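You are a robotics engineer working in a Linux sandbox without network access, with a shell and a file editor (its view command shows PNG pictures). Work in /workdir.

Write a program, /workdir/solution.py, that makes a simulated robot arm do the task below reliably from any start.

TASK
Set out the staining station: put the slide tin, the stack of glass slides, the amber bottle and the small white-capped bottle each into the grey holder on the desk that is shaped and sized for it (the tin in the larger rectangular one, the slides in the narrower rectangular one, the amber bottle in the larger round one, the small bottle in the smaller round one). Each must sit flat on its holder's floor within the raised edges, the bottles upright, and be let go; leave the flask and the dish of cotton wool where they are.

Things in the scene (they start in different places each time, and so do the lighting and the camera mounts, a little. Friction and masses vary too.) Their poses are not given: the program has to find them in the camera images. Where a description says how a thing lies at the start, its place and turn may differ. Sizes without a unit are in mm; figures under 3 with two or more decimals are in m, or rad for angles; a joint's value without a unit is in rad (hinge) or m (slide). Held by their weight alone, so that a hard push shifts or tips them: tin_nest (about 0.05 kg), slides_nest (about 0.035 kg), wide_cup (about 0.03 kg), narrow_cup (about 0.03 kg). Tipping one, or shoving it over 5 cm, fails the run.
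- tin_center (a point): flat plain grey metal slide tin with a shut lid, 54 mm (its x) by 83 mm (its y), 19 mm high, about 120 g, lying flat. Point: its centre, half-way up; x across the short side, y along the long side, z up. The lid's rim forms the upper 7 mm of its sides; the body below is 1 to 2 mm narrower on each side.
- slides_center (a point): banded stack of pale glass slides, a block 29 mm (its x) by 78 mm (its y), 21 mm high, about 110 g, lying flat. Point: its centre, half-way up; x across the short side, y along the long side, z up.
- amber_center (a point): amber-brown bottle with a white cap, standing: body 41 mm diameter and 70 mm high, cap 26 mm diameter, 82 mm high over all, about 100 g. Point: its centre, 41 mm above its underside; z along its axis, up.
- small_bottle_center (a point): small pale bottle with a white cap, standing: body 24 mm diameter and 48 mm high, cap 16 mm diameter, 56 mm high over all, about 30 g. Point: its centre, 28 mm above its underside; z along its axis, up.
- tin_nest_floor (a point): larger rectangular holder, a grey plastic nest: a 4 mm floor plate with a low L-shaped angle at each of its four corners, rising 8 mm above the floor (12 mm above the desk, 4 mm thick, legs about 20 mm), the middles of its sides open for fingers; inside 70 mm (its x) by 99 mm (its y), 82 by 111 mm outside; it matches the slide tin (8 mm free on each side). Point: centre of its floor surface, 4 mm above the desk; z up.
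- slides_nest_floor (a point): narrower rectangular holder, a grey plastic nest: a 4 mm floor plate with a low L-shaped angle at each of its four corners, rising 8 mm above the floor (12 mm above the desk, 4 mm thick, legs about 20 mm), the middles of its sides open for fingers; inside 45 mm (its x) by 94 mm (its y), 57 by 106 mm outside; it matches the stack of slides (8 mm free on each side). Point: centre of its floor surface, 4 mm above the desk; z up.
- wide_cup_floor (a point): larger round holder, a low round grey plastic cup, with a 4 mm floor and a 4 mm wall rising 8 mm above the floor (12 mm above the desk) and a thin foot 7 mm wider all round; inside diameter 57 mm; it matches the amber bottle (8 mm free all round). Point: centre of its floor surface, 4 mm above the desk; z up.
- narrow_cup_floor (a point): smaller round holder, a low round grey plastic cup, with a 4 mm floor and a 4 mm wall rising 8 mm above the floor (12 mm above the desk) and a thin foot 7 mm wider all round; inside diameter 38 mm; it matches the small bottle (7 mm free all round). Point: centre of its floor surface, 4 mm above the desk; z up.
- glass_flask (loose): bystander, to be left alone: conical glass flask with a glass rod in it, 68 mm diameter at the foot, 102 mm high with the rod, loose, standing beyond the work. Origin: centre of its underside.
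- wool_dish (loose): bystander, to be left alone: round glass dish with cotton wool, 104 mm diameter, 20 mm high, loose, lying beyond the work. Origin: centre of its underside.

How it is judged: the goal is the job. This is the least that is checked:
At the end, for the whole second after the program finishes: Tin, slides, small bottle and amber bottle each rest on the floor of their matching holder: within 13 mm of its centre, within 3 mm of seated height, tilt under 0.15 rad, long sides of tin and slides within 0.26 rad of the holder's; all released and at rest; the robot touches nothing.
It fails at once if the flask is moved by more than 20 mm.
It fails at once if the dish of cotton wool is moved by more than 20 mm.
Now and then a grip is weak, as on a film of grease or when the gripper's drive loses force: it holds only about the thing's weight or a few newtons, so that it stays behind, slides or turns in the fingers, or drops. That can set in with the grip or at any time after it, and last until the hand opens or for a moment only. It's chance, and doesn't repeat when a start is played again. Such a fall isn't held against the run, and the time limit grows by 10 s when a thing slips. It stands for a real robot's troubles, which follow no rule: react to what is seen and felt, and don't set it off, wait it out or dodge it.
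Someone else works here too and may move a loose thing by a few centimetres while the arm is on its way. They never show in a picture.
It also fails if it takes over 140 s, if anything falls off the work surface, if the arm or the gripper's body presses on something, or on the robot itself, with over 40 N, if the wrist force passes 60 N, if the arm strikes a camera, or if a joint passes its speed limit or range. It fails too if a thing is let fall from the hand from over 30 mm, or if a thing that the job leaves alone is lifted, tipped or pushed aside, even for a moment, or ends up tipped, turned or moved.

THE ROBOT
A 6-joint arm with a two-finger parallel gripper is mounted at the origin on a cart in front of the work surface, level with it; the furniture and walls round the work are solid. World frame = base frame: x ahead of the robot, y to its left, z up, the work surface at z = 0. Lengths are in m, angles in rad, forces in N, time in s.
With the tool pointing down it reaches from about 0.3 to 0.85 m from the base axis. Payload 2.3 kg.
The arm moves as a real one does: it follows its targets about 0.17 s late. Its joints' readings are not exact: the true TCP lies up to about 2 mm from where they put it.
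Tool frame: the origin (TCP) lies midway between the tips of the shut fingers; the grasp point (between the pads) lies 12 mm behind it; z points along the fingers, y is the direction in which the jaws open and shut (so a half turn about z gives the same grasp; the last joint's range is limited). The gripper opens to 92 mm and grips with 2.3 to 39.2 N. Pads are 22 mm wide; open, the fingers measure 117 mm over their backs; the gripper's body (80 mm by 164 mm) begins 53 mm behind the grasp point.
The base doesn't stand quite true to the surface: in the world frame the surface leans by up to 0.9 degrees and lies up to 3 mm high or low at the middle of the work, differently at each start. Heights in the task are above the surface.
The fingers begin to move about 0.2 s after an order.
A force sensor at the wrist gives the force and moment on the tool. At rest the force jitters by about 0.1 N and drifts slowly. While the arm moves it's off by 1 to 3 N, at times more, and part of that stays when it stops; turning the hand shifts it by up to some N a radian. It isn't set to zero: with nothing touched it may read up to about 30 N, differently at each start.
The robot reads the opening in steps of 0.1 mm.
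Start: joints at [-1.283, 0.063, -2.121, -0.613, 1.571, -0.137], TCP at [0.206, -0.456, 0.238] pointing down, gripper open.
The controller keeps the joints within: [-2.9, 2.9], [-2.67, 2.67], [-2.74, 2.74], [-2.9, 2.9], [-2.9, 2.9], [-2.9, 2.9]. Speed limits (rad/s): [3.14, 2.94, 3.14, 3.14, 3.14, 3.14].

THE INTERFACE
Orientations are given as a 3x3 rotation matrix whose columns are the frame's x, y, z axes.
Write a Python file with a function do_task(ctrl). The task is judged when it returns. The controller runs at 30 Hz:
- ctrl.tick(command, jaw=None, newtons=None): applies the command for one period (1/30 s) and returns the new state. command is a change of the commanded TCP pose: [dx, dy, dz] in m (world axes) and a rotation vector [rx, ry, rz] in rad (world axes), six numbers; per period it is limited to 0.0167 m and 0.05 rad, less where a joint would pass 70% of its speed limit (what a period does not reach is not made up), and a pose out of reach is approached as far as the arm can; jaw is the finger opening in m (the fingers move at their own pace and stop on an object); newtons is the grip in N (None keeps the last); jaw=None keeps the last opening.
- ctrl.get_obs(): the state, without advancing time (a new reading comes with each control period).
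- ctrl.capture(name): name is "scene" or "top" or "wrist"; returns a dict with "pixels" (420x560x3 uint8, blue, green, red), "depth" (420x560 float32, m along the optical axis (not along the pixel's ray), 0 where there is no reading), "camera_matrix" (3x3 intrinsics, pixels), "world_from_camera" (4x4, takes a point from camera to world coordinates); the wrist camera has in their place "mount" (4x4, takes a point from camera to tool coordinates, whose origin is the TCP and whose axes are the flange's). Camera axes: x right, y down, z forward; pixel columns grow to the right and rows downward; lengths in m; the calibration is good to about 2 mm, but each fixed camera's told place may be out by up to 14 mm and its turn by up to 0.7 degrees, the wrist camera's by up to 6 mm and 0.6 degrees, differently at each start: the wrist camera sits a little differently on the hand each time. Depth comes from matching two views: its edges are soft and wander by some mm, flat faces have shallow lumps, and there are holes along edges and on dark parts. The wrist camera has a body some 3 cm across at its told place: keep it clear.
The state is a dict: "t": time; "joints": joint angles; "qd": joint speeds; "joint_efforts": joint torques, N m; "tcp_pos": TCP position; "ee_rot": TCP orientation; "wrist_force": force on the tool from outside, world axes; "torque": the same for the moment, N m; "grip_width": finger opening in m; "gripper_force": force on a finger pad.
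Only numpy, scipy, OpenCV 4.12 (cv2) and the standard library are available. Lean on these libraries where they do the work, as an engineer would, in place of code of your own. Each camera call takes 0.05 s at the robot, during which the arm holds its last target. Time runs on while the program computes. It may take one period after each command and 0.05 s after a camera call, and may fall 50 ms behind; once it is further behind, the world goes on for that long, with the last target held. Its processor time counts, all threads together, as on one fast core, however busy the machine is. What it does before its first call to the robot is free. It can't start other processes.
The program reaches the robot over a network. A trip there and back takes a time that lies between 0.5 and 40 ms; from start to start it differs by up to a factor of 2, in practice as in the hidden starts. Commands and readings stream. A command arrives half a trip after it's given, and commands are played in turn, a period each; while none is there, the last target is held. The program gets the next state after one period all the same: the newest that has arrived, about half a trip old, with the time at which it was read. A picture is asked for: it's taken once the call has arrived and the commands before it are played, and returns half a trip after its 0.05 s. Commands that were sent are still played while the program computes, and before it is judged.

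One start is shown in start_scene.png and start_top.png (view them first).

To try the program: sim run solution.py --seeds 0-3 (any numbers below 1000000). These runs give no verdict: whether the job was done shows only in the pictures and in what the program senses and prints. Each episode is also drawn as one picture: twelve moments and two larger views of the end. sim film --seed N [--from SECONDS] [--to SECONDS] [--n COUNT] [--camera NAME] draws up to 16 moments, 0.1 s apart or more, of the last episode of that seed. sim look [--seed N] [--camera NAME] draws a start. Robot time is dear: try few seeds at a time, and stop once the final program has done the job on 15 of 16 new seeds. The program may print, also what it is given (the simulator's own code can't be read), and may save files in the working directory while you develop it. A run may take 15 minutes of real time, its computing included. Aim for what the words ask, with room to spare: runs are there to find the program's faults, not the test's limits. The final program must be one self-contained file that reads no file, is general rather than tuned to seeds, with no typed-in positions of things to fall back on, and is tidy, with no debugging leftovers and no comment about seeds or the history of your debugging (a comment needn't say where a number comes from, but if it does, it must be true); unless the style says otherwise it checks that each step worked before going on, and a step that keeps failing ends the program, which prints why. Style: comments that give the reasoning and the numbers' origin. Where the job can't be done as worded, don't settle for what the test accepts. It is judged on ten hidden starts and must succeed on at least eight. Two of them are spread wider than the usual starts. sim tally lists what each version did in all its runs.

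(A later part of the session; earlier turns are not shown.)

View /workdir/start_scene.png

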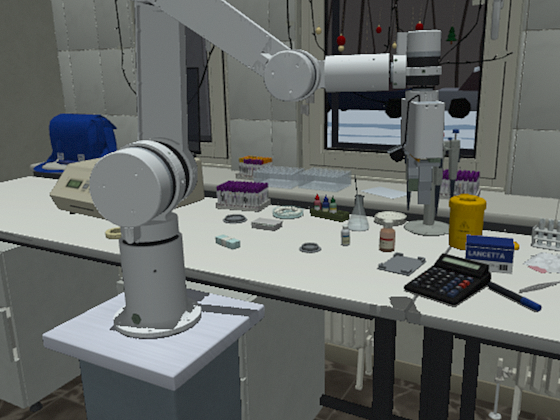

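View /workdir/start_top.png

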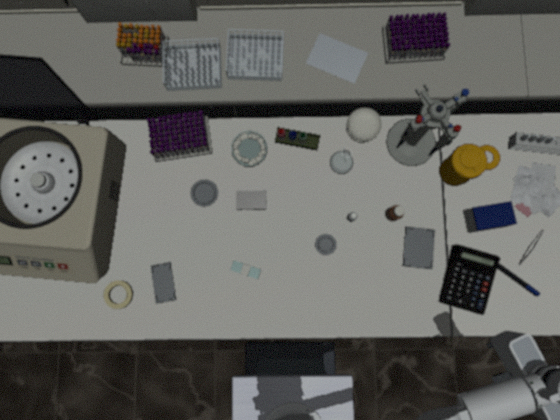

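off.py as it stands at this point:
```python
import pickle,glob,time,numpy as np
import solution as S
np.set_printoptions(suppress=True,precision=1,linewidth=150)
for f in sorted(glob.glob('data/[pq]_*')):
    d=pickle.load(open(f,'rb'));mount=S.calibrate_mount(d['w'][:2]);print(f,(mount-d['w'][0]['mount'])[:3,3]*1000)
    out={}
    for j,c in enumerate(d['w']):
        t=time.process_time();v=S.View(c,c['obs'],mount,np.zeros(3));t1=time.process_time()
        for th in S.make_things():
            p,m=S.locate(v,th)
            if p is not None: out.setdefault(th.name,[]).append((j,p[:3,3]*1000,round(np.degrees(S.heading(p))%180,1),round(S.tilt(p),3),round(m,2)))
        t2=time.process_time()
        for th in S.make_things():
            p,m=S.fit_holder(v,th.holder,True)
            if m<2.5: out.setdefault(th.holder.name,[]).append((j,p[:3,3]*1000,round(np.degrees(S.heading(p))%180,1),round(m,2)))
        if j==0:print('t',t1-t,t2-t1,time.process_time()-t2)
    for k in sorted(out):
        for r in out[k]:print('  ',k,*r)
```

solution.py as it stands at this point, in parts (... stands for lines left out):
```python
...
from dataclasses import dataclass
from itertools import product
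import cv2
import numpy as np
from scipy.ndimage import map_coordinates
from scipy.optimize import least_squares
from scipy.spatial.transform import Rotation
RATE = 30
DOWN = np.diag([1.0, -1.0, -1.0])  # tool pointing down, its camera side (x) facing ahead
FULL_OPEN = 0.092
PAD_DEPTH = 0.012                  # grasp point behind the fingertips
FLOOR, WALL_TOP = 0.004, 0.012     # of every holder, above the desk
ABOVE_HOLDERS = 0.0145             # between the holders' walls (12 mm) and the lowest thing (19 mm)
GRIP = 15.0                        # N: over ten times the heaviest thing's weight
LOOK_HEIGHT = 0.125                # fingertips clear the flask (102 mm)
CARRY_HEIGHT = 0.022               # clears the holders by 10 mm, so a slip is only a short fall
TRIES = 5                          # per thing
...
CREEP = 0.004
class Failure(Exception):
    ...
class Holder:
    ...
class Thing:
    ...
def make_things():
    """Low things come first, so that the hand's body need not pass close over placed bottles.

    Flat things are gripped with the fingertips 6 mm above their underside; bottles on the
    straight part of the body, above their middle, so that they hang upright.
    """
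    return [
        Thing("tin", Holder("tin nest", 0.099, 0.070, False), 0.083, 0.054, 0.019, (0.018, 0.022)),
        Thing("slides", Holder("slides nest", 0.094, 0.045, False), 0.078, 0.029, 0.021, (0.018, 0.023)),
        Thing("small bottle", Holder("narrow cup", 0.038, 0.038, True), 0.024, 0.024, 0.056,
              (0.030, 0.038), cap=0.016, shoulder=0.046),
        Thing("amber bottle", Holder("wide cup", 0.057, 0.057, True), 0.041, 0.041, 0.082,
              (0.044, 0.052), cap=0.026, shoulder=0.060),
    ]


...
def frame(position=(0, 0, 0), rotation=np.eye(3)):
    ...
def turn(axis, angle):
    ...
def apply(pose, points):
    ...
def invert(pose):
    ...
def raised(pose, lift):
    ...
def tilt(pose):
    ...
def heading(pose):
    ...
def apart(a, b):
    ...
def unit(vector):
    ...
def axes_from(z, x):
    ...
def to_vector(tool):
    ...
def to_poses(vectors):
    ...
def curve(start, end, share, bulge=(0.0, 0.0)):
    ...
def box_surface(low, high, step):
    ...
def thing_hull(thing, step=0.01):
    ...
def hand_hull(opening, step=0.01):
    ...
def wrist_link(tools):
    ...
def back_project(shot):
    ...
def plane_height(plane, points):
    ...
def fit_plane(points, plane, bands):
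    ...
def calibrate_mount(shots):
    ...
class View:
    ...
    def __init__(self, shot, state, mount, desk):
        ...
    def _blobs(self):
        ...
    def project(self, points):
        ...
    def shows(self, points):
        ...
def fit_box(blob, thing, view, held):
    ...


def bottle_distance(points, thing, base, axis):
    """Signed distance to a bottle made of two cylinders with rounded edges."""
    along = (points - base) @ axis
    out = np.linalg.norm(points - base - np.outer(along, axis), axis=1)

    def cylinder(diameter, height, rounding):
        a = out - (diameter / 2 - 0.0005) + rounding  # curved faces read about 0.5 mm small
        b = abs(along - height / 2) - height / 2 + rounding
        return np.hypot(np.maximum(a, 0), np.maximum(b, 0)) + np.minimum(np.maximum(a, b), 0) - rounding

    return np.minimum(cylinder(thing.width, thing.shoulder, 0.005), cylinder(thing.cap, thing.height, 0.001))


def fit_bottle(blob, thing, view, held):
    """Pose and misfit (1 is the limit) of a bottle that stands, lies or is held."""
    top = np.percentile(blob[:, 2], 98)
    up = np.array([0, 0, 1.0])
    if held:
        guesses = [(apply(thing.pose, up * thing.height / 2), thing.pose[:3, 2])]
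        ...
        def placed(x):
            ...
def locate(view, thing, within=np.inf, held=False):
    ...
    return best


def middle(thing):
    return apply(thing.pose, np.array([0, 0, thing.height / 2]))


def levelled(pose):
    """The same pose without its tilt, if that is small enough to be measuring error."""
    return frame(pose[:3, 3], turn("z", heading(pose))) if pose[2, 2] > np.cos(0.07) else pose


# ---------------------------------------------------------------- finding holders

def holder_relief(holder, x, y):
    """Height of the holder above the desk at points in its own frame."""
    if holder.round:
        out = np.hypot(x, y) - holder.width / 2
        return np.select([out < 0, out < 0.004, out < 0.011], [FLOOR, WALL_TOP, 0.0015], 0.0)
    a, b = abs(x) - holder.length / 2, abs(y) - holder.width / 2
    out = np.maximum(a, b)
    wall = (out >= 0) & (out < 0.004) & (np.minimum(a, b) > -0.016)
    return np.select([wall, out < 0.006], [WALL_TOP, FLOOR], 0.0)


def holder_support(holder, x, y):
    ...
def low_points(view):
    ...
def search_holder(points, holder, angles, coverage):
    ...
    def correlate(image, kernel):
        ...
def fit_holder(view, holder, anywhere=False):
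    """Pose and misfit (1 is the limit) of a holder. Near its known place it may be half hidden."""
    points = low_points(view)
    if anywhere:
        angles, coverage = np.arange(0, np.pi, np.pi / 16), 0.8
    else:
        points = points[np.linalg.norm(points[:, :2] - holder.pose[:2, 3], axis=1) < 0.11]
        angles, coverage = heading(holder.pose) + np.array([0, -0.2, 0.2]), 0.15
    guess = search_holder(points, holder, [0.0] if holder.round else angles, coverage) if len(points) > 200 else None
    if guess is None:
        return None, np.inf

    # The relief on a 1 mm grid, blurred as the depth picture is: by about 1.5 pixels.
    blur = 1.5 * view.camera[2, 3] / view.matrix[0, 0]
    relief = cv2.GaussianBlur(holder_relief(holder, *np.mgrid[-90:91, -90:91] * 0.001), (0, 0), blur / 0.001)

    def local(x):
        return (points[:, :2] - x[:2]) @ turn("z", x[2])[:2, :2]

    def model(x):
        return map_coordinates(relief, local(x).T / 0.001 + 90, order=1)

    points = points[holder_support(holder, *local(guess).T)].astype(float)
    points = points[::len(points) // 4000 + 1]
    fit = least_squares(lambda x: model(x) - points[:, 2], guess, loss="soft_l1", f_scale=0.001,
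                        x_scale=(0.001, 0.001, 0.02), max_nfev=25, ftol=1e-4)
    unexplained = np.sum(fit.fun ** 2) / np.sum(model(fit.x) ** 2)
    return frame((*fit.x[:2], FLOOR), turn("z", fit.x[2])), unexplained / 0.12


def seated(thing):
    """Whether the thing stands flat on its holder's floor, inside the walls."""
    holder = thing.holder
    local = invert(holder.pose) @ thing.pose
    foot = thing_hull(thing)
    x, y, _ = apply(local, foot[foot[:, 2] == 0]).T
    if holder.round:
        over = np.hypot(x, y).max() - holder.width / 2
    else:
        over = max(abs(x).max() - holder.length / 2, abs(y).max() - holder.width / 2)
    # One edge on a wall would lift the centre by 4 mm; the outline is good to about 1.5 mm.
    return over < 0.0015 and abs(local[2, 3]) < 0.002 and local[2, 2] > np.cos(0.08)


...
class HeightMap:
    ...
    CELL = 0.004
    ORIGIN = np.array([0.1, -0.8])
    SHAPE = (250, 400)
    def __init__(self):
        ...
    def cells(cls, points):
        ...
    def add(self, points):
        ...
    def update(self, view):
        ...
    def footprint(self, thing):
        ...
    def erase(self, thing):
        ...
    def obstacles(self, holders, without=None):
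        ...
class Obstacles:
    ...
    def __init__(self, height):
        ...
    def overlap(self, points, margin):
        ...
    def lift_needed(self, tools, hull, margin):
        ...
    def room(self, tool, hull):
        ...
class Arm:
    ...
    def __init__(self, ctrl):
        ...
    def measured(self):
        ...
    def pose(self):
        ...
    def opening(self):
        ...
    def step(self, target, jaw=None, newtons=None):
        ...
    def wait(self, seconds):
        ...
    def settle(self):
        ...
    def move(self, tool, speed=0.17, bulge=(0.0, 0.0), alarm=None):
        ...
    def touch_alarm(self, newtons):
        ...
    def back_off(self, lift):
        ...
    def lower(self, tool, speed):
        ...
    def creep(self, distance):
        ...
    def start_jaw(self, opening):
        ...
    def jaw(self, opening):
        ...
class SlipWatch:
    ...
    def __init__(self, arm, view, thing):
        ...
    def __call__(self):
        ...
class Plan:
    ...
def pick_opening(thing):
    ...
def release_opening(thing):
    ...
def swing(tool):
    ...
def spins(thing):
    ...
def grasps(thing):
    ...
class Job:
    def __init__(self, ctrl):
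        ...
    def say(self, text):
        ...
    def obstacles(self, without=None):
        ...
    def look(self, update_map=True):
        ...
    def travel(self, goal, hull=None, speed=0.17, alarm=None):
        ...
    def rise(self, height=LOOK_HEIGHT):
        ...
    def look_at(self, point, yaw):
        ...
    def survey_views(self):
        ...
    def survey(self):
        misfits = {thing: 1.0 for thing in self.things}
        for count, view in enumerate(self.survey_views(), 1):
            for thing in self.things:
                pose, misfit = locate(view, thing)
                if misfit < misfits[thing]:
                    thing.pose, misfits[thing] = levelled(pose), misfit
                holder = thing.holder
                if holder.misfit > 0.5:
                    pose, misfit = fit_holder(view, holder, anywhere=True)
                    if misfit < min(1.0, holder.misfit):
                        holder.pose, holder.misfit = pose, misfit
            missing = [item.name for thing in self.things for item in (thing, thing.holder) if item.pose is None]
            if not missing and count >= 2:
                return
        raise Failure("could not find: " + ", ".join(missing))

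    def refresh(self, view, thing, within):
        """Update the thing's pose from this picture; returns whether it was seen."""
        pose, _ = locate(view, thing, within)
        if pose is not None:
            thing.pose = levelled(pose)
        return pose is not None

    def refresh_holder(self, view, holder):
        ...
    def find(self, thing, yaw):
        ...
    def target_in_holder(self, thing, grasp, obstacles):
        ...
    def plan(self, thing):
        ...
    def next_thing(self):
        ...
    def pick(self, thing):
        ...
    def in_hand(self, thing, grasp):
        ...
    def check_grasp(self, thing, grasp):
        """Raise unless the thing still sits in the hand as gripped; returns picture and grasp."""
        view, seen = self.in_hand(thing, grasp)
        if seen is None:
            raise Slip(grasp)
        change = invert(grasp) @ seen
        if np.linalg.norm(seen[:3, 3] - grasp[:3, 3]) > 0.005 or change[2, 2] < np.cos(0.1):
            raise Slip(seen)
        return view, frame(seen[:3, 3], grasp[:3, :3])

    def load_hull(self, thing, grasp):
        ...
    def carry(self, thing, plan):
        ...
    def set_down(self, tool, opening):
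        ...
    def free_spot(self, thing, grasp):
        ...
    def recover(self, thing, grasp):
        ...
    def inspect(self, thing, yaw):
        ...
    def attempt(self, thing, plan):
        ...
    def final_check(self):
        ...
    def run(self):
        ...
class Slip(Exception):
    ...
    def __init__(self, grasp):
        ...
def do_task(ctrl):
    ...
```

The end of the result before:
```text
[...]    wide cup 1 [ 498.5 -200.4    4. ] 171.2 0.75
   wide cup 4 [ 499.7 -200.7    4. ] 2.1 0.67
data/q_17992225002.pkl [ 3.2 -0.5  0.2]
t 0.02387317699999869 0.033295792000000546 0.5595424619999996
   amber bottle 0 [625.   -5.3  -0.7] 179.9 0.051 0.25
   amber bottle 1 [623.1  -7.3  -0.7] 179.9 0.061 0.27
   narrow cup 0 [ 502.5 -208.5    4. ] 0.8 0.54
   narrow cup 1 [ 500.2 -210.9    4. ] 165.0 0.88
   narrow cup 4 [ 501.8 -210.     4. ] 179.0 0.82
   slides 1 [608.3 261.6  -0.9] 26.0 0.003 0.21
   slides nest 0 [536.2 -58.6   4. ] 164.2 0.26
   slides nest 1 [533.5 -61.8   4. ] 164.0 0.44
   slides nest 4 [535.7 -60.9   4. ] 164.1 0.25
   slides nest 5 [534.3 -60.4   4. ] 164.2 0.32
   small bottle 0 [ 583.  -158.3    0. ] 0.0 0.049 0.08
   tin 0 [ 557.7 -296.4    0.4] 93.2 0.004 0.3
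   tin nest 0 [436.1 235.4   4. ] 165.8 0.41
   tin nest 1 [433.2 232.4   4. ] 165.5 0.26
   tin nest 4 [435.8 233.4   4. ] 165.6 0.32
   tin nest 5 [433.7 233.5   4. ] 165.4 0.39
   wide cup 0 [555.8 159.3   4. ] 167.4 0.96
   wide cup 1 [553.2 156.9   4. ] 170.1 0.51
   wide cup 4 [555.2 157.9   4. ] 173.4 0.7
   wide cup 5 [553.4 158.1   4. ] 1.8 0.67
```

```bash
cd /workdir; cat > a.py <<'E'
import pickle,glob,time,numpy as np,cv2
import solution as S
from scipy.optimize import least_squares
np.set_printoptions(suppress=True,precision=1,linewidth=200)
B={2:[],3:[]};C={2:[],3:[]}
for f in sorted(glob.glob('data/[pq]_*')):
    d=pickle.load(open(f,'rb'));mount=S.calibrate_mount(d['w'][:2])
    for j,c in enumerate(d['w']):
        v=S.View(c,c['obs'],mount,np.zeros(3))
        for k in (2,3):
            th=S.make_things()[k];p,m=S.locate(v,th)
            if p is not None:
                b=min(v.blobs,key=lambda b:np.linalg.norm(b[:,:2].mean(0)-p[:2,3]));B[k].append((b[::len(b)//500+1]-[*p[:2,3],0],v.camera[:3,3]-p[:3,3]))
            p,m=S.fit_holder(v,th.holder,True)
            if m<1 and v.camera[2,3]<.33:
                r=np.hypot(*(v.points[:,:2]-p[:2,3]).T);C[k].append(np.c_[r,v.points[:,2]][r<.05])
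im=np.full((900,1200,3),255,'uint8')
for k in (2,3):
    c=np.vstack(C[k]);print([ (i,round(float(np.median(c[(c[:,0]*1000).astype(int)==i,1])*1000),1)) for i in range(12,46)])
    th=S.make_things()[k]
    def sd(p,x):
        out=np.hypot(p[:,0],p[:,1]);al=p[:,2]
        def cyl(r,h,ro):
            a=out-r+ro;b=al-h+ro
            return np.hypot(np.maximum(a,0),np.maximum(b,0))+np.minimum(np.maximum(a,b),0)-ro
        return np.minimum(cyl(x[0],x[1],x[2]),cyl(x[3],x[4],.001))
    def res(x): return np.concatenate([sd(b-[x[5+2*i],x[6+2*i],0],x) for i,(b,_) in enumerate(B[k])])
    s=least_squares(res,np.r_[th.width/2,th.shoulder,.005,th.cap/2,th.height,np.zeros(2*len(B[k]))],loss='soft_l1',f_scale=.0005,x_scale=.001);print(s.x[:5]*1000,s.fun.std())
    for i,(b,_) in enumerate(B[k]):
        r=np.hypot(*(b[:,:2]-s.x[5+2*i:7+2*i]).T);im[np.clip((880-b[:,2]*1e4).astype(int),0,899),np.clip((r*1e4+600*(k-2)).astype(int),0,1199)]=0
im[80::100,:]=(0,0,255);im[:,::100]=(0,0,255)
cv2.imwrite('f.png',im)
E
python3 a.py
```

View /workdir/f.png

```text
[(12, 4.0), (13, 4.0), (14, 4.0), (15, 4.1), (16, 4.2), (17, 4.9), (18, 7.9), (19, 11.0), (20, 11.5), (21, 11.3), (22, 8.8), (23, 4.7), (24, 3.3), (25, 3.1), (26, 3.0), (27, 2.9), (28, 2.6), (29, 1.7), (30, 0.6), (31, 0.2), (32, 0.0), (33, 0.0), (34, 0.0), (35, -0.0), (36, -0.0), (37, -0.0), (38, -0.0), (39, -0.0), (40, -0.0), (41, -0.0), (42, -0.0), (43, -0.0), (44, -0.0), (45, -0.0)]
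[11.4 49.1 11.8  7.4 55.9] 0.00045868463555019066
[(12, 4.0), (13, 4.0), (14, 3.9), (15, 4.0), (16, 4.0), (17, 4.0), (18, 4.0), (19, 4.0), (20, 4.0), (21, 4.0), (22, 4.0), (23, 4.0), (24, 4.1), (25, 4.1), (26, 4.3), (27, 5.6), (28, 9.3), (29, 11.3), (30, 11.5), (31, 10.9), (32, 7.5), (33, 3.9), (34, 3.3), (35, 3.1), (36, 3.0), (37, 2.9), (38, 2.3), (39, 1.2), (40, 0.4), (41, 0.1), (42, 0.0), (43, -0.0), (44, -0.0), (45, -0.0)]
[20.6 59.9 11.8 12.7 81.6] 0.0006005022020812984
```

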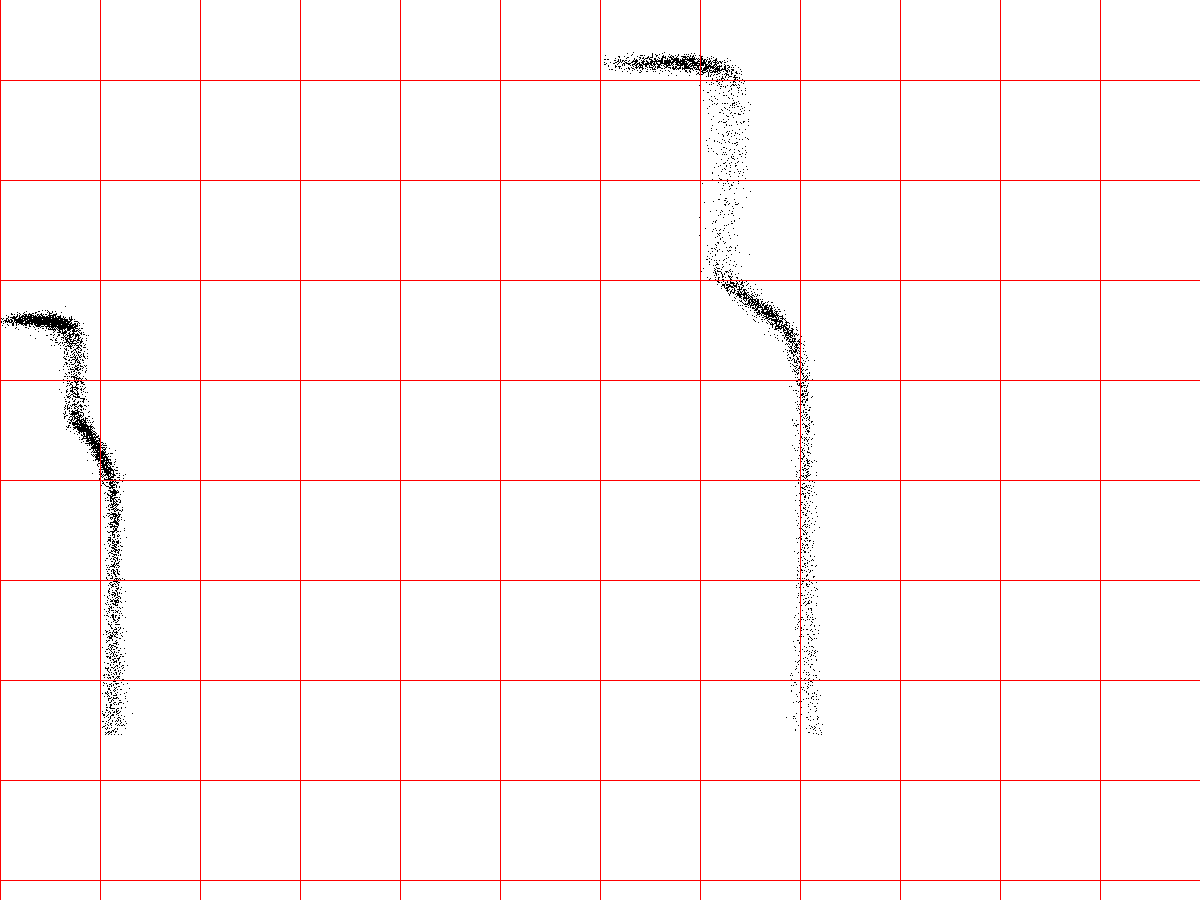

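```bash
cd /workdir; python3 - <<'E'
s=open('solution.py').read()
def rep(a,b):
    global s
    assert s.count(a)==1,(a,s.count(a)); s=s.replace(a,b)
rep('''    def cylinder(diameter, height, rounding):
        a = out - (diameter / 2 - 0.0005) + rounding  # curved faces read about 0.5 mm small
        b = abs(along - height / 2) - height / 2 + rounding
        return np.hypot(np.maximum(a, 0), np.maximum(b, 0)) + np.minimum(np.maximum(a, b), 0) - rounding

    return np.minimum(cylinder(thing.width, thing.shoulder, 0.005), cylinder(thing.cap, thing.height, 0.001))
''','''    def cylinder(diameter, height, rounding):
        a = out - (diameter / 2 - 0.0004) + rounding  # curved faces read about 0.4 mm small
        b = along - height + rounding
        return np.hypot(np.maximum(a, 0), np.maximum(b, 0)) + np.minimum(np.maximum(a, b), 0) - rounding

    # Both bottles' shoulders measure about 11 mm in radius.
    body, cap = cylinder(thing.width, thing.shoulder, 0.011), cylinder(thing.cap, thing.height, 0.0015)
    return np.maximum(np.minimum(body, cap), -along)
''')
rep("made of two cylinders with rounded edges","made of two cylinders with rounded upper edges")
rep("shoulder=0.046","shoulder=0.049")
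rep("[FLOOR, WALL_TOP, 0.0015], 0.0)","[FLOOR, WALL_TOP, 0.003], 0.0)  # foot: measured")
rep("by about 1.5 pixels.\n    blur = 1.5","by about a pixel.\n    blur = 1.0")
rep("0.078, 0.029, 0.021, (0.018, 0.023))","0.078, 0.029, 0.020, (0.018, 0.023))")
rep("so that they hang upright.\n","so that they hang upright. The slides' top face\n    measures 20 mm high in the depth picture.\n")
rep('''def levelled(pose):
    """The same pose without its tilt, if that is small enough to be measuring error."""
    return frame(pose[:3, 3], turn("z", heading(pose))) if pose[2, 2] > np.cos(0.07) else pose
''','''def levelled(pose, thing):
    """The same pose without its tilt, if that is small enough to be measuring error."""
    if pose[2, 2] < np.cos(0.07):
        return pose
    pivot = np.array([0, 0, 0.6 * thing.height])  # about where it was measured
    return frame(apply(pose, pivot) - pivot, turn("z", heading(pose)))
''')
rep("levelled(pose), misfit","levelled(pose, thing), misfit")
rep("thing.pose = levelled(pose)","thing.pose = levelled(pose, thing)")
rep("unexplained / 0.12","unexplained / 0.08")
open('solution.py','w').write(s)
E
OMP_NUM_THREADS=1 OPENBLAS_NUM_THREADS=1 python3 off.py | head -90
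cat > devtail.py <<'E'

# ======== dev recorder
import pickle, time, traceback
class Rec:
    def __init__(s,c): s.c=c; s.log=[]; s.shots=[]
    def get_obs(s): return s.c.get_obs()
    def tick(s,cmd,jaw=None,newtons=None):
        o=s.c.tick(cmd,jaw,newtons); s.log.append((np.array(cmd),jaw,o)); return o
    def capture(s,n):
        c=s.c.capture(n); c['obs']=s.c.get_obs(); s.shots.append(c); return c
_cg=Job.check_grasp
def cg(self,thing,grasp):
    try:
        v,g=_cg(self,thing,grasp)
    except Slip as e:
        self.say(f"   SLIP {((e.grasp-grasp)[:3,3]*1000).round(1)} w={self.arm.opening*1000:.1f}"); raise
    self.say(f"   hand {((g-grasp)[:3,3]*1000).round(1)} w={self.arm.opening*1000:.1f} base={(thing.pose[:3,3]*1000).round(1)} tilt={tilt(thing.pose):.3f}")
    return v,g
Job.check_grasp=cg
_rh=Job.refresh_holder
def rh(self,view,h):
    b=h.pose; p,m=fit_holder(view,h) if False else (None,0); r=_rh(self,view,h)
    self.say(f"   holder {r} {((h.pose-b)[:2,3]*1000).round(1)} {heading(h.pose)-heading(b):.3f}"); return r
Job.refresh_holder=rh
_rf=Job.refresh
def rf(self,view,t,w):
    b=t.pose; r=_rf(self,view,t,w)
    self.say(f"   see {t.name} {r} {(t.pose[:3,3]*1000).round(1)} d={((t.pose-b)[:3,3]*1000).round(1)} tilt={tilt(t.pose):.2f}"); return r
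Job.refresh=rf
_cr=Arm.creep
def cr(self,d):
    z=self.pose[2,3]; r=_cr(self,d); print(f"         creep {r} {1000*(z-self.pose[2,3]):.1f}"); return r
Arm.creep=cr
def do_task(ctrl):
    r=Rec(ctrl); job=None
    try:
        job=Job(r); job.run()
    except Exception: print(traceback.format_exc())
    name='data/r_%d.pkl'%int(time.time()*100)
    print(name)
    pickle.dump(dict(log=r.log,shots=r.shots),open(name,'wb'))
E
cat solution.py devtail.py > dev.py; sim run dev.py --seeds 0-1
```

```text
data/p_17992222523.pkl [-2.   0.4  3.5]
t 0.048200362 0.09251689799999996 0.6976609629999999
   amber bottle 0 [449.8  -9.6  -0.5] 0.0 0.057 0.23
   amber bottle 1 [448.4  -8.8  -0.6] 180.0 0.046 0.23
   amber bottle 3 [449.5 -11.2  -0.4] 85.9 0.044 0.19
   narrow cup 3 [664.4  87.    4. ] 178.9 0.75
   slides 0 [414.7 110.6  -0. ] 57.4 0.002 0.19
   slides 1 [413.6 111.5   0. ] 57.2 0.012 0.1
   slides 2 [415.9 113.1   0.1] 58.7 0.006 0.65
   slides 3 [415.1 109.1   0.1] 58.0 0.004 0.19
   slides nest 0 [556.7 -37.8   4. ] 167.9 0.33
   slides nest 1 [555.6 -39.1   4. ] 167.9 0.53
   slides nest 2 [556.  -39.5   4. ] 167.9 0.5
   slides nest 3 [557. -41.   4.] 167.9 0.31
   slides nest 4 [556.8 -39.1   4. ] 168.0 0.18
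   slides nest 5 [559.4 -38.7   4. ] 167.9 0.4
   small bottle 0 [ 502.  -226.6   -0.4] 180.0 0.047 0.14
   small bottle 5 [ 503.1 -230.2   -0.2] 94.1 0.045 0.1
   tin nest 0 [ 627.5 -167.5    4. ] 2.2 0.24
   tin nest 4 [ 627.7 -168.9    4. ] 2.5 0.33
   tin nest 5 [ 629.8 -168.1    4. ] 2.4 0.32
   wide cup 1 [383.  302.4   4. ] 0.7 0.47
data/p_17992222525.pkl [ 3.2 -0.5 -0. ]
t 0.027423677999999896 0.0388861510000007 0.6946966149999998
   amber bottle 1 [622.6  -7.7  -0.2] 179.9 0.047 0.16
   amber bottle 3 [624.1  -6.1  -0.1] 86.0 0.053 0.17
   amber bottle 4 [624.1  -6.1  -0.1] 179.9 0.049 0.15
   narrow cup 0 [ 502.6 -208.9    4. ] 1.8 0.25
   narrow cup 4 [ 501.5 -209.     4. ] 177.8 0.64
   narrow cup 5 [ 502.9 -208.1    4. ] 0.6 0.22
   slides 1 [608.  261.6   0.1] 24.0 0.009 0.07
   slides nest 0 [536.6 -59.2   4. ] 164.2 0.35
   slides nest 1 [533.9 -61.6   4. ] 163.9 0.6
   slides nest 3 [536.1 -60.3   4. ] 164.0 0.35
   slides nest 4 [535.4 -59.8   4. ] 163.9 0.27
   slides nest 5 [536.6 -58.3   4. ] 164.3 0.43
   small bottle 0 [ 581.7 -161.4   -0.1] 179.9 0.063 0.11
   small bottle 4 [ 581.3 -160.1   -0.1] 180.0 0.039 0.08
   small bottle 5 [ 581.7 -159.8   -0. ] 94.1 0.062 0.11
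   tin 0 [ 558.2 -296.5    0.3] 91.7 0.001 0.37
   tin nest 1 [433.8 231.7   4. ] 165.1 0.27
   tin nest 2 [433.9 232.6   4. ] 165.4 0.23
   tin nest 4 [435.4 234.2   4. ] 165.3 0.46
   wide cup 0 [556.1 159.5   4. ] 0.4 0.8
   wide cup 1 [553.6 156.9   4. ] 179.3 0.29
   wide cup 2 [553.5 157.4   4. ] 0.1 0.27
   wide cup 4 [555.1 158.9   4. ] 177.1 0.54
data/p_17992222533.pkl [0.9 4.5 1.9]
t 0.02843921999999921 0.05581420500000078 0.7326922319999998
   amber bottle 0 [ 590.  -320.    -0.3] 180.0 0.039 0.16
   narrow cup 1 [358.6 239.9   4. ] 5.1 0.51
   narrow cup 2 [359.4 239.6   4. ] 172.4 0.67
   slides 1 [494.  238.6   0.1] 168.2 0.007 0.09
   slides 2 [494.2 238.4   0.1] 168.0 0.006 0.16
   slides 4 [494.9 238.4   0.1] 168.7 0.001 0.2
   slides nest 4 [544.5 161.7   4. ] 14.8 2.46
   slides nest 5 [ 677.2 -168.2    4. ] 176.7 0.49
   small bottle 0 [427.3 -63.5  -0.1] 180.0 0.057 0.11
   small bottle 1 [428.2 -63.7  -0.2] 0.0 0.051 0.12
   small bottle 3 [428.1 -64.6  -0. ] 85.9 0.052 0.09
   small bottle 4 [428.3 -64.2  -0.2] 180.0 0.05 0.11
   small bottle 5 [430.7 -64.5  -0.5] 94.1 0.038 0.13
   tin 0 [563.5 -38.2   0.3] 32.4 0.001 0.25
   tin 1 [563.7 -39.1   0.3] 33.0 0.005 0.36
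   tin 3 [564.3 -39.9   0.3] 32.7 0.003 0.53
   tin 4 [564.3 -38.6   0.3] 32.8 0.001 0.39
   tin 5 [565.8 -40.3   0.3] 32.6 0.001 0.52
   tin nest 0 [545.7 150.9   4. ] 15.2 0.48
   tin nest 1 [545.5 148.6   4. ] 15.5 0.22
   tin nest 2 [545.8 148.3   4. ] 15.1 0.2
   tin nest 3 [546.3 148.1   4. ] 15.3 0.2
   tin nest 4 [545.9 149.8   4. ] 15.0 0.3
   wide cup 0 [ 499.4 -199.9    4. ] 179.9 0.33
   wide cup 4 [ 499.7 -200.6    4. ] 177.3 0.69
   wide cup 5 [ 501.5 -200.2    4. ] 1.2 0.25
data/q_17992225000.pkl [0.9 4.5 2. ]
t 0.03366128300000071 0.040381419999999224 0.7477242910000008
   amber bottle 0 [ 589.7 -318.8   -0.6] 180.0 0.026 0.16
   narrow cup 0 [358.8 241.2   4. ] 162.7 1.14
   narrow cup 1 [358.3 240.1   4. ] 0.3 0.41
   narrow cup 4 [359.5 240.2   4. ] 178.3 0.81
   narrow cup 5 [358.7 240.8   4. ] 3.1 0.89
   slides 1 [493.8 239.1   0.1] 168.1 0.007 0.18
   slides 4 [494.  238.6   0.1] 167.1 0.004 0.23
   slides 5 [494.8 238.5   0. ] 169.7 0.016 0.26
   slides nest 0 [ 674.8 -167.4    4. ] 177.2 0.34
   slides nest 4 [540.9 160.3   4. ] 15.8 1.87
   small bottle 0 [428.3 -63.2  -0.3] 180.0 0.039 0.12
   small bottle 1 [427.  -63.4  -0.5] 0.0 0.05 0.15
   small bottle 2 [427.5 -64.2  -0.1] 0.1 0.069 0.13
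seed 0: stopped at 75.51 s: the program stopped with an error, or used up its computing time (75.51 s, 1.53 s of it while the program computed)
  peaks (forces smoothed over 0.04 s; joint_speed as a share of its limit): {'wrist_N': 5.16, 'joint_speed': 0.51}
  printed:
    Traceback (most recent call last):
      File "/workdir/dev.py", line 1171, in do_task
        pickle.dump(dict(log=r.log,shots=r.shots),open(name,'wb'))
        ~~~~~~~~~~~^^^^^^^^^^^^^^^^^^^^^^^^^^^^^^^^^^^^^^^^^^^^^^^
    OSError: [Errno 27] File too large
      8.3 s     see tin True [5.881e+02 2.306e+02 4.000e-01] d=[ 1.5 -1.3  0.1] tilt=0.00
      9.8 s     see tin True [5.886e+02 2.299e+02 4.000e-01] d=[ 0.5 -0.7 -0. ] tilt=0.00
     12.6 s     hand [0.1 0.2 0.6] w=52.8 base=[588.5 229.2  21.7] tilt=0.002
     19.4 s     hand [ 0.1  0.1 -0.1] w=52.8 base=[ 366.  -261.2   19.7] tilt=0.007
     19.4 s     holder True [ 2.4 -1.9] -0.005
             creep True 1.9
     24.1 s     see tin True [ 367.7 -261.6    4.4] d=[ 1.8 -0.9  0.4] tilt=0.00
     24.1 s     holder True [-0.5  1.4] -0.002
     24.1 s  tin: seated, 0.4 mm off centre
     26.6 s     see slides True [ 5.855e+02 -2.587e+02  2.000e-01] d=[ 3.1 -2.8  0.1] tilt=0.00
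     28.2 s     see slides True [ 5.848e+02 -2.594e+02  2.000e-01] d=[-0.7 -0.7  0. ] tilt=0.00
     31.0 s     hand [-0.1  0.   0.4] w=28.5 base=[ 584.9 -259.9   22. ] tilt=0.002
     36.8 s     hand [ 0.   0.2 -0. ] w=28.5 base=[442.  120.   21.9] tilt=0.015
     36.8 s     holder True [ 2.1 -1.9] 0.005
             creep True 2.1
     41.7 s     see slides True [442.7 119.    4.2] d=[ 0.6 -1.8  0.2] tilt=0.00
     41.7 s     holder True [-0.9  0.4] -0.002
     41.7 s  slides: seated, 0.6 mm off centre
     43.9 s     see small bottle True [6.171e+02 1.225e+02 2.000e-01] d=[ 0.5 -2.7  0.1] tilt=0.00
     45.3 s     see small bottle True [6.172e+02 1.220e+02 1.000e-01] d=[ 0.1 -0.6 -0.1] tilt=0.00
     48.5 s     hand [-0.8 -0.1  0.3] w=22.9 base=[619.  122.2  22.1] tilt=0.054
     51.2 s     hand [ 0.1 -0.1 -0. ] w=22.9 base=[444.2 210.8  24.3] tilt=0.053
     51.2 s     holder True [ 1.5 -2.8] -0.069
             creep True 2.4
     56.4 s     see small bottle True [444.6 206.8   4. ] d=[ 0.9 -3.5 -0. ] tilt=0.00
     56.4 s     holder True [-0.9  0.2] 0.140
     56.4 s  small bottle: seated, 1.0 mm off centre
     58.4 s     see amber bottle True [ 5.515e+02  1.600e+00 -1.000e-01] d=[ 0.6 -2.2 -0. ] tilt=0.00
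     59.8 s     see amber bottle True [ 5.516e+02  1.100e+00 -1.000e-01] d=[ 0.2 -0.5  0. ] tilt=0.00
     63.4 s     hand [0.4 0.3 0.3] w=40.2 base=[5.50e+02 3.00e-01 2.19e+01] tilt=0.043
     65.7 s     hand [-0.1 -0.  -0. ] w=40.2 base=[ 484.8 -143.3   21.9] tilt=0.040
     65.7 s     holder True [ 1.5 -2.5] -0.035
             creep True 2.5
     70.8 s     see amber bottle True [ 488.1 -146.1    3.9] d=[ 2.5 -2.5 -0.1] tilt=0.00
     70.8 s     holder True [-0.1  0.6] 0.031
     70.8 s  amber bottle: seated, 1.2 mm off centre
     75.4 s  all four things are in their holders
    data/r_179922292373.pkl
seed 1: stopped at 86.60 s: the program stopped with an error, or used up its computing time (86.6 s, 1.53 s of it while the program computed)
  peaks (forces smoothed over 0.04 s; joint_speed as a share of its limit): {'wrist_N': 6.2, 'joint_speed': 0.33}
  printed:
    Traceback (most recent call last):
      File "/workdir/dev.py", line 1171, in do_task
        pickle.dump(dict(log=r.log,shots=r.shots),open(name,'wb'))
        ~~~~~~~~~~~^^^^^^^^^^^^^^^^^^^^^^^^^^^^^^^^^^^^^^^^^^^^^^^
    OSError: [Errno 27] File too large
      8.8 s     see tin True [ 5.64e+02 -3.95e+01  3.00e-01] d=[ 0.3 -0.8  0. ] tilt=0.00
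     10.3 s     see tin True [ 5.657e+02 -3.920e+01  3.000e-01] d=[1.6 0.3 0. ] tilt=0.00
     13.2 s     hand [-0.5  0.4  0.8] w=52.8 base=[566.4 -39.6  21.6] tilt=0.001
     15.9 s     hand [ 0.1 -0.1 -0. ] w=52.8 base=[545.1 150.3  22.8] tilt=0.006
     15.9 s     holder True [ 1.3 -2.6] -0.007
             creep True 2.0
     20.9 s     see tin True [545.1 147.9   4.3] d=[ 0.  -3.   0.3] tilt=0.00
     20.9 s     holder True [-0.3  0.2] 0.001
     20.9 s  tin: seated, 1.1 mm off centre
     22.6 s     see slides True [4.942e+02 2.389e+02 1.000e-01] d=[0.3 0.1 0. ] tilt=0.00
     24.2 s     see slides True [4.955e+02 2.387e+02 1.000e-01] d=[ 1.4 -0.2  0. ] tilt=0.00
     27.2 s     hand [0.1 0.1 0.5] w=28.6 base=[495.5 238.2  21.7] tilt=0.004
     36.1 s     hand [-0.1  0.1  0. ] w=28.6 base=[ 675.1 -168.5   21.9] tilt=0.006
     36.1 s     holder True [ 2.  -0.7] -0.001
             creep True 2.1
     43.0 s     see slides True [ 675.5 -168.8    4.1] d=[ 0.7 -0.9  0.1] tilt=0.00
     43.0 s     holder True [-1.1  0.4] -0.004
     43.0 s  slides: seated, 0.7 mm off centre
     45.4 s     see small bottle True [ 4.298e+02 -6.460e+01 -2.000e-01] d=[ 0.1 -2.1  0.2] tilt=0.00
     47.0 s     see small bottle True [430.1 -64.3  -0. ] d=[0.2 0.3 0.2] tilt=0.00
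     50.3 s     hand [ 0.2 -0.1  0.5] w=22.7 base=[428.9 -64.4  21.6] tilt=0.053
     54.5 s     hand [ 0.1 -0.  -0. ] w=22.7 base=[357.5 239.3  24.1] tilt=0.054
     54.5 s     holder True [ 1.3 -1.5] 0.046
             creep True 2.6
     59.7 s     see small bottle True [360.4 238.3   3.8] d=[ 2.1 -1.8 -0.2] tilt=0.00
     59.7 s     holder True [-0.3 -0.2] -0.086
     59.7 s  small bottle: seated, 1.1 mm off centre
     63.6 s     see amber bottle True [ 5.923e+02 -3.190e+02 -4.000e-01] d=[ 1.8 -1.2  0.2] tilt=0.00
     66.1 s     see amber bottle True [ 5.925e+02 -3.189e+02 -3.000e-01] d=[0.1 0.1 0.1] tilt=0.00
     69.6 s     hand [-0.5  0.2  0.7] w=40.1 base=[ 593.1 -320.9   22.1] tilt=0.033
     74.5 s     hand [ 0.  -0.2 -0. ] w=40.1 base=[ 499.4 -201.    24.5] tilt=0.031
     74.5 s     holder True [ 1.6 -0.5] 0.038
             creep True 2.7
     79.6 s     see amber bottle True [ 500.3 -200.     3.6] d=[ 1.4 -0.4 -0.4] tilt=0.00
     79.6 s     holder True [-0.2  0.3] -0.026
     79.6 s  amber bottle: seated, 0.2 mm off centre
     86.5 s     see small bottle True [360.1 238.2   3.8] d=[-0.4 -0.2  0. ] tilt=0.00
     86.5 s     holder True [-0.3 -0.1] 0.189
     86.5 s  all four things are in their holders
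    data/r_179922293817.pkl
seed 0 drawn, picture: /workdir/pics/film_8_0.png
seed 1 drawn, picture: /workdir/pics/film_8_1.png
2 run
```

View /workdir/pics/film_8_1.png

```bash
cd /workdir; rm data/r_*; wc -l solution.py; cat > a.py <<'E'
import pickle,glob,time,numpy as np,cv2
import solution as S
np.set_printoptions(suppress=True,precision=3,linewidth=200)
for f in sorted(glob.glob('data/[pq]_*')):
    d=pickle.load(open(f,'rb'));mount=S.calibrate_mount(d['w'][:2])
    for j,c in enumerate(d['w']):
        v=S.View(c,c['obs'],mount,np.zeros(3))
        for k in (2,3):
            th=S.make_things()[k];p,m=S.locate(v,th)
            if p is not None:
                b=min(v.blobs,key=lambda b:np.linalg.norm(b[:,:2].mean(0)-p[:2,3]))
                t=b[b[:,2]>th.height-.002];t=t[np.hypot(*(t[:,:2]-t[:,:2].mean(0)).T)<th.cap*.35]
                print(k,p[:2,2],(v.camera[:3,3]-p[:3,3]),len(b),S.fit_plane(t,(0,0,th.height),(.003,)), np.std(S.bottle_distance(b,th,p[:3,3],p[:3,2]))*1000)
E
python3 a.py
```

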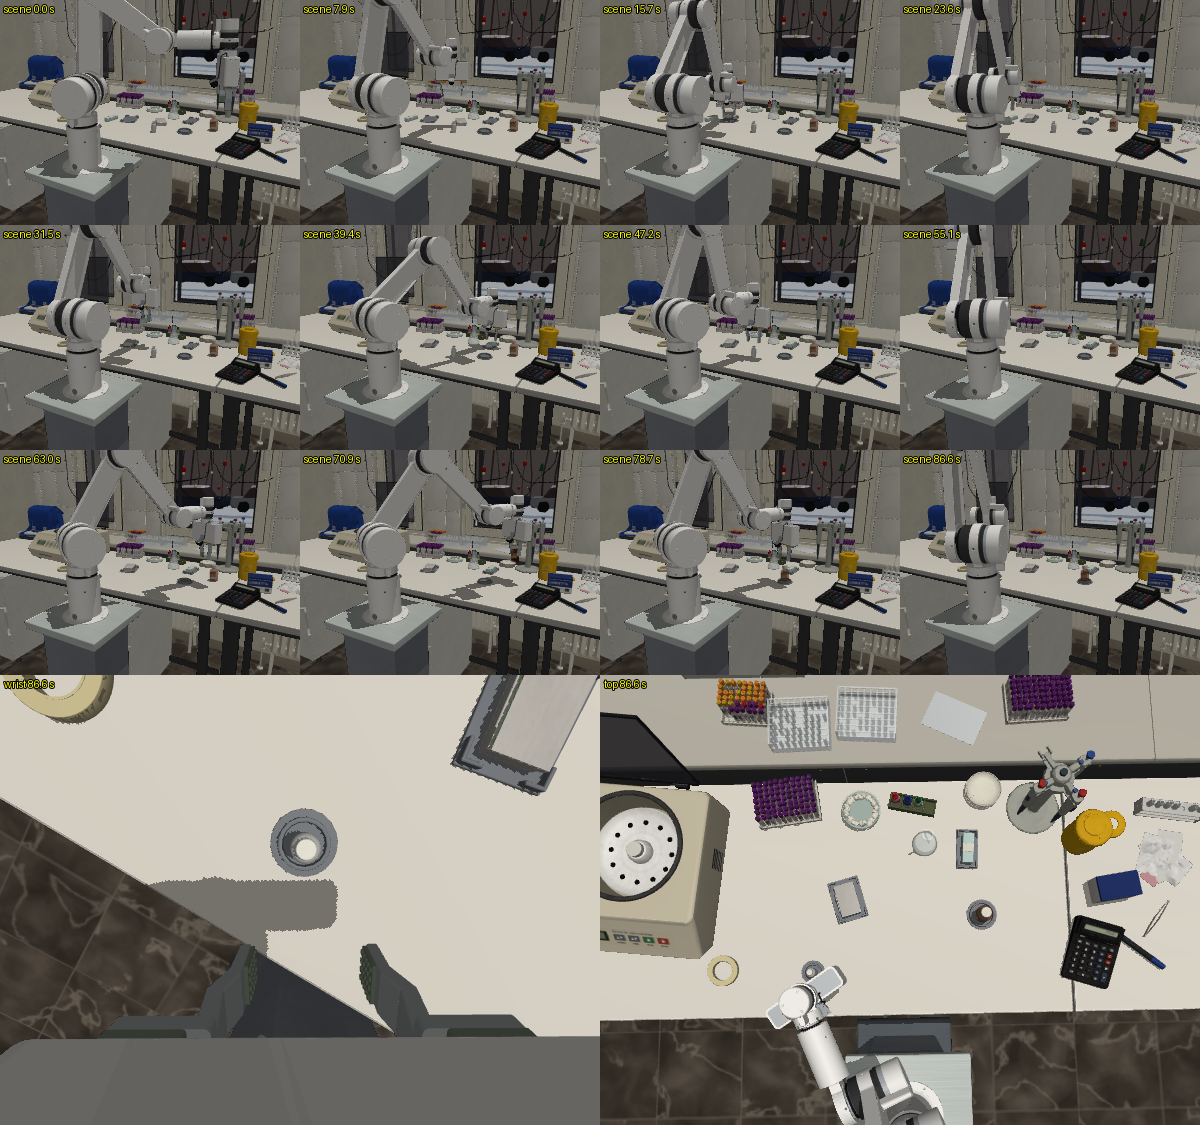

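```text
1130 solution.py
2 [ 0.007 -0.047] [0.023 0.065 0.385] 254 [-0.056 -0.004  0.083] 0.4476200092688257
3 [-0.056  0.01 ] [ 0.075 -0.152  0.385] 1313 [ 0.046 -0.036  0.061] 0.42032459570075154
3 [-0.046 -0.003] [0.076 0.187 0.384] 1426 [ 0.051 -0.004  0.059] 0.5048302414195194
3 [-0.042  0.015] [0.047 0.086 0.274] 2067 [ 0.007 -0.038  0.078] 0.3382857739790527
2 [0.043 0.015] [0.011 0.056 0.274] 775 [-0.057 -0.022  0.08 ] 0.35429338380190256
2 [0.06  0.016] [-0.052  0.     0.387] 298 [0.028 0.017 0.042] 0.4594928302587954
3 [-0.029 -0.037] [-0.092  0.186  0.384] 2418 [0.027 0.012 0.065] 0.49685043246529464
3 [-0.026 -0.046] [-0.128  0.086  0.275] 3141 [0.029 0.054 0.064] 0.427738124881587
2 [ 0.036 -0.015] [-0.001  0.169  0.275] 1346 [-0.036 -0.04   0.07 ] 0.40192237734989494
3 [-0.034 -0.034] [-0.044  0.015  0.275] 2387 [0.043 0.025 0.055] 0.32029694682823284
2 [0.062 0.004] [-0.066 -0.02   0.276] 740 [-0.034 -0.008  0.074] 0.3435760683100988
2 [ 0.056 -0.005] [ 0.1   -0.103  0.38 ] 315 [-0.073 -0.033  0.085] 0.3696498812202333
3 [0.001 0.039] [-0.062  0.154  0.381] 1802 [ 0.003 -0.04   0.067] 0.4355054871546063
2 [ 0.047 -0.02 ] [0.1   0.237 0.381] 509 [-0.049 -0.047  0.074] 0.45505615530977184
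2 [ 0.051 -0.014] [0.073 0.142 0.271] 679 [-0.042 -0.047  0.071] 0.3774208710067384
2 [ 0.049 -0.007] [0.15  0.068 0.271] 778 [-0.037 -0.025  0.07 ] 0.29741299547170047
2 [0.035 0.016] [ 0.079 -0.113  0.271] 388 [0.131 0.237 0.015] 0.3170202995935186
2 [ 0.039 -0.005] [ 0.149 -0.113  0.431] 241 [-0.05  -0.074  0.073] 0.486132209332868
3 [0.019 0.018] [-0.012  0.143  0.431] 945 [-0.    -0.017  0.076] 0.44838549904951736
2 [ 0.047 -0.016] [0.151 0.247 0.432] 311 [-0.057 -0.016  0.079] 0.45515342894691657
2 [ 0.069 -0.01 ] [0.012 0.068 0.21 ] 1572 [-0.041  0.007  0.074] 0.2978770949081999
2 [ 0.062 -0.016] [0.011 0.068 0.165] 3659 [-0.05  -0.005  0.077] 0.3213918526088106
2 [ 0.073 -0.044] [0.052 0.066 0.298] 503 [-0.028 -0.001  0.068] 0.45108045360532834
2 [0.028 0.006] [0.202 0.017 0.3  ] 653 [-0.052  0.032  0.08 ] 0.3187301833470452
2 [ 0.044 -0.03 ] [-0.002 -0.012  0.437] 172 [-0.073  0.055  0.108] 0.5662071551063788
3 [-0.017 -0.042] [-0.045 -0.165  0.438] 1111 [0.033 0.036 0.062] 0.4547852722992766
3 [-0.043 -0.046] [-0.043  0.196  0.434] 1380 [0.022 0.036 0.068] 0.4911219067026524
```

```bash
cd /workdir; cat > ed.py <<'E'
class Ed:
    def __enter__(s): s.s=open('solution.py').read(); return s.rep
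    def rep(s,a,b):
        assert s.s.count(a)==1,(a,s.s.count(a)); s.s=s.s.replace(a,b)
    def __exit__(s,t,*a):
        if t is None: open('solution.py','w').write(s.s)
E
python3 - <<'E'
from ed import Ed
with Ed() as rep:
    rep('''    if pose[2, 2] < np.cos(0.07):
        return pose
    pivot = np.array([0, 0, 0.6 * thing.height])  # about where it was measured''','''    if pose[2, 2] < np.cos(level_tolerance(thing)):
        return pose
    pivot = np.array([0, 0, 0.5 * thing.height])''')
    rep('''def levelled(pose, thing):''','''def level_tolerance(thing):
    """A standing bottle's outline leans by up to 0.09 rad; one edge on a wall tilts the
    amber bottle by 0.2 rad, and a flat thing by 0.1 rad or more."""
    return 0.13 if thing.cap else 0.06


def levelled(pose, thing):''')
    rep("local[2, 2] > np.cos(0.08)","local[2, 2] > np.cos(level_tolerance(thing))")
    rep("change[2, 2] < np.cos(0.1)","change[2, 2] < np.cos(level_tolerance(thing))")
s=open('devtail.py').read()
s=s.replace("s.shots.append(c); return c","s.shots.append({k:(v if k!='depth' else (v*20000).clip(0,65535).astype('uint16')) for k,v in c.items() if k!='pixels'}); return c")
s=s.replace("    pickle.dump(dict(log=r.log,shots=r.shots),open(name,'wb'))","    for i in range(0,len(r.shots),25): pickle.dump(r.shots[i:i+25],open(name+'.%03d'%i,'wb'))\n    pickle.dump(r.log,open(name,'wb'))")
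s=s.replace("import pickle, time, traceback","import pickle, time, traceback\nnp.set_printoptions(suppress=True)")
open('devtail.py','w').write(s)
E
cat solution.py devtail.py > dev.py; sim run dev.py --seeds 2-7 > o1.txt; grep -v -e '   see' -e '   holder True' -e 'creep True' -e '   hand' o1.txt; df -h . | tail -1
```

```text
seed 2: ran (76.3 s, 1.52 s of it while the program computed)
  peaks (forces smoothed over 0.04 s; joint_speed as a share of its limit): {'wrist_N': 3.92, 'joint_speed': 0.31}; upsets: ['tin was moved 19 mm at 8.4 s']
  printed:
     26.2 s  tin: seated, 0.7 mm off centre
     42.2 s  slides: seated, 0.3 mm off centre
     55.6 s  small bottle: seated, 1.1 mm off centre
     70.4 s  amber bottle: seated, 0.6 mm off centre
     74.8 s  all four things are in their holders
    data/r_179922309444.pkl
seed 3: ran (89.87 s, 1.96 s of it while the program computed)
  peaks (forces smoothed over 0.04 s; joint_speed as a share of its limit): {'wrist_N': 3.65, 'joint_speed': 0.48}; upsets: ['tin was moved 25 mm at 7.1 s']
  printed:
     30.9 s  slides: seated, 0.4 mm off centre
     48.7 s  small bottle: seated, 0.8 mm off centre
     65.4 s  amber bottle: seated, 1.1 mm off centre
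     83.8 s  tin: seated, 1.0 mm off centre
     88.3 s  all four things are in their holders
    data/r_179922310001.pkl
seed 4: ran (108.52 s, 1.77 s of it while the program computed)
  peaks (forces smoothed over 0.04 s; joint_speed as a share of its limit): {'wrist_N': 3.47, 'joint_speed': 0.26}
  printed:
     25.1 s  tin: it slipped in the hand
     40.4 s  tin: seated, 0.4 mm off centre
     47.5 s     SLIP [0. 0. 0.] w=0.4
     49.0 s  slides: it slipped in the hand
     69.1 s  slides: seated, 0.6 mm off centre
     86.3 s  small bottle: seated, 0.1 mm off centre
    102.3 s  amber bottle: seated, 0.5 mm off centre
    107.0 s  all four things are in their holders
    data/r_179922313314.pkl
seed 5: ran (97.67 s, 1.78 s of it while the program computed)
  peaks (forces smoothed over 0.04 s; joint_speed as a share of its limit): {'wrist_N': 3.54, 'joint_speed': 0.26}
  printed:
     36.4 s  tin: seated, 0.6 mm off centre
     53.9 s  slides: seated, 0.1 mm off centre
     76.4 s  small bottle: seated, 1.2 mm off centre
     91.5 s  amber bottle: seated, 0.6 mm off centre
     96.1 s  all four things are in their holders
    data/r_179922311858.pkl
seed 6: ran (74.71 s, 1.51 s of it while the program computed)
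  peaks (forces smoothed over 0.04 s; joint_speed as a share of its limit): {'wrist_N': 4.82, 'joint_speed': 0.36}
  printed:
     20.0 s  tin: seated, 0.7 mm off centre
     34.1 s  slides: seated, 0.8 mm off centre
     49.5 s  small bottle: seated, 0.9 mm off centre
     68.2 s  amber bottle: seated, 0.4 mm off centre
     73.2 s  all four things are in their holders
    data/r_179922318067.pkl
seed 7: ran (86.68 s, 1.72 s of it while the program computed)
  peaks (forces smoothed over 0.04 s; joint_speed as a share of its limit): {'wrist_N': 5.13, 'joint_speed': 0.24}
  printed:
     25.6 s  tin: seated, 0.4 mm off centre
     39.1 s  slides: seated, 0.8 mm off centre
     53.6 s  small bottle: seated, 1.0 mm off centre
     78.2 s  amber bottle: seated, 0.9 mm off centre
     85.1 s  all four things are in their holders
    data/r_179922321351.pkl
seed 2 drawn, picture: /workdir/pics/film_14_2.png
seed 3 drawn, picture: /workdir/pics/film_14_3.png
seed 4 drawn, picture: /workdir/pics/film_14_4.png
seed 5 drawn, picture: /workdir/pics/film_14_5.png
seed 6 drawn, picture: /workdir/pics/film_14_6.png
seed 7 drawn, picture: /workdir/pics/film_14_7.png
6 run
/dev/vda        252G  2.4G   79G   3% /
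```

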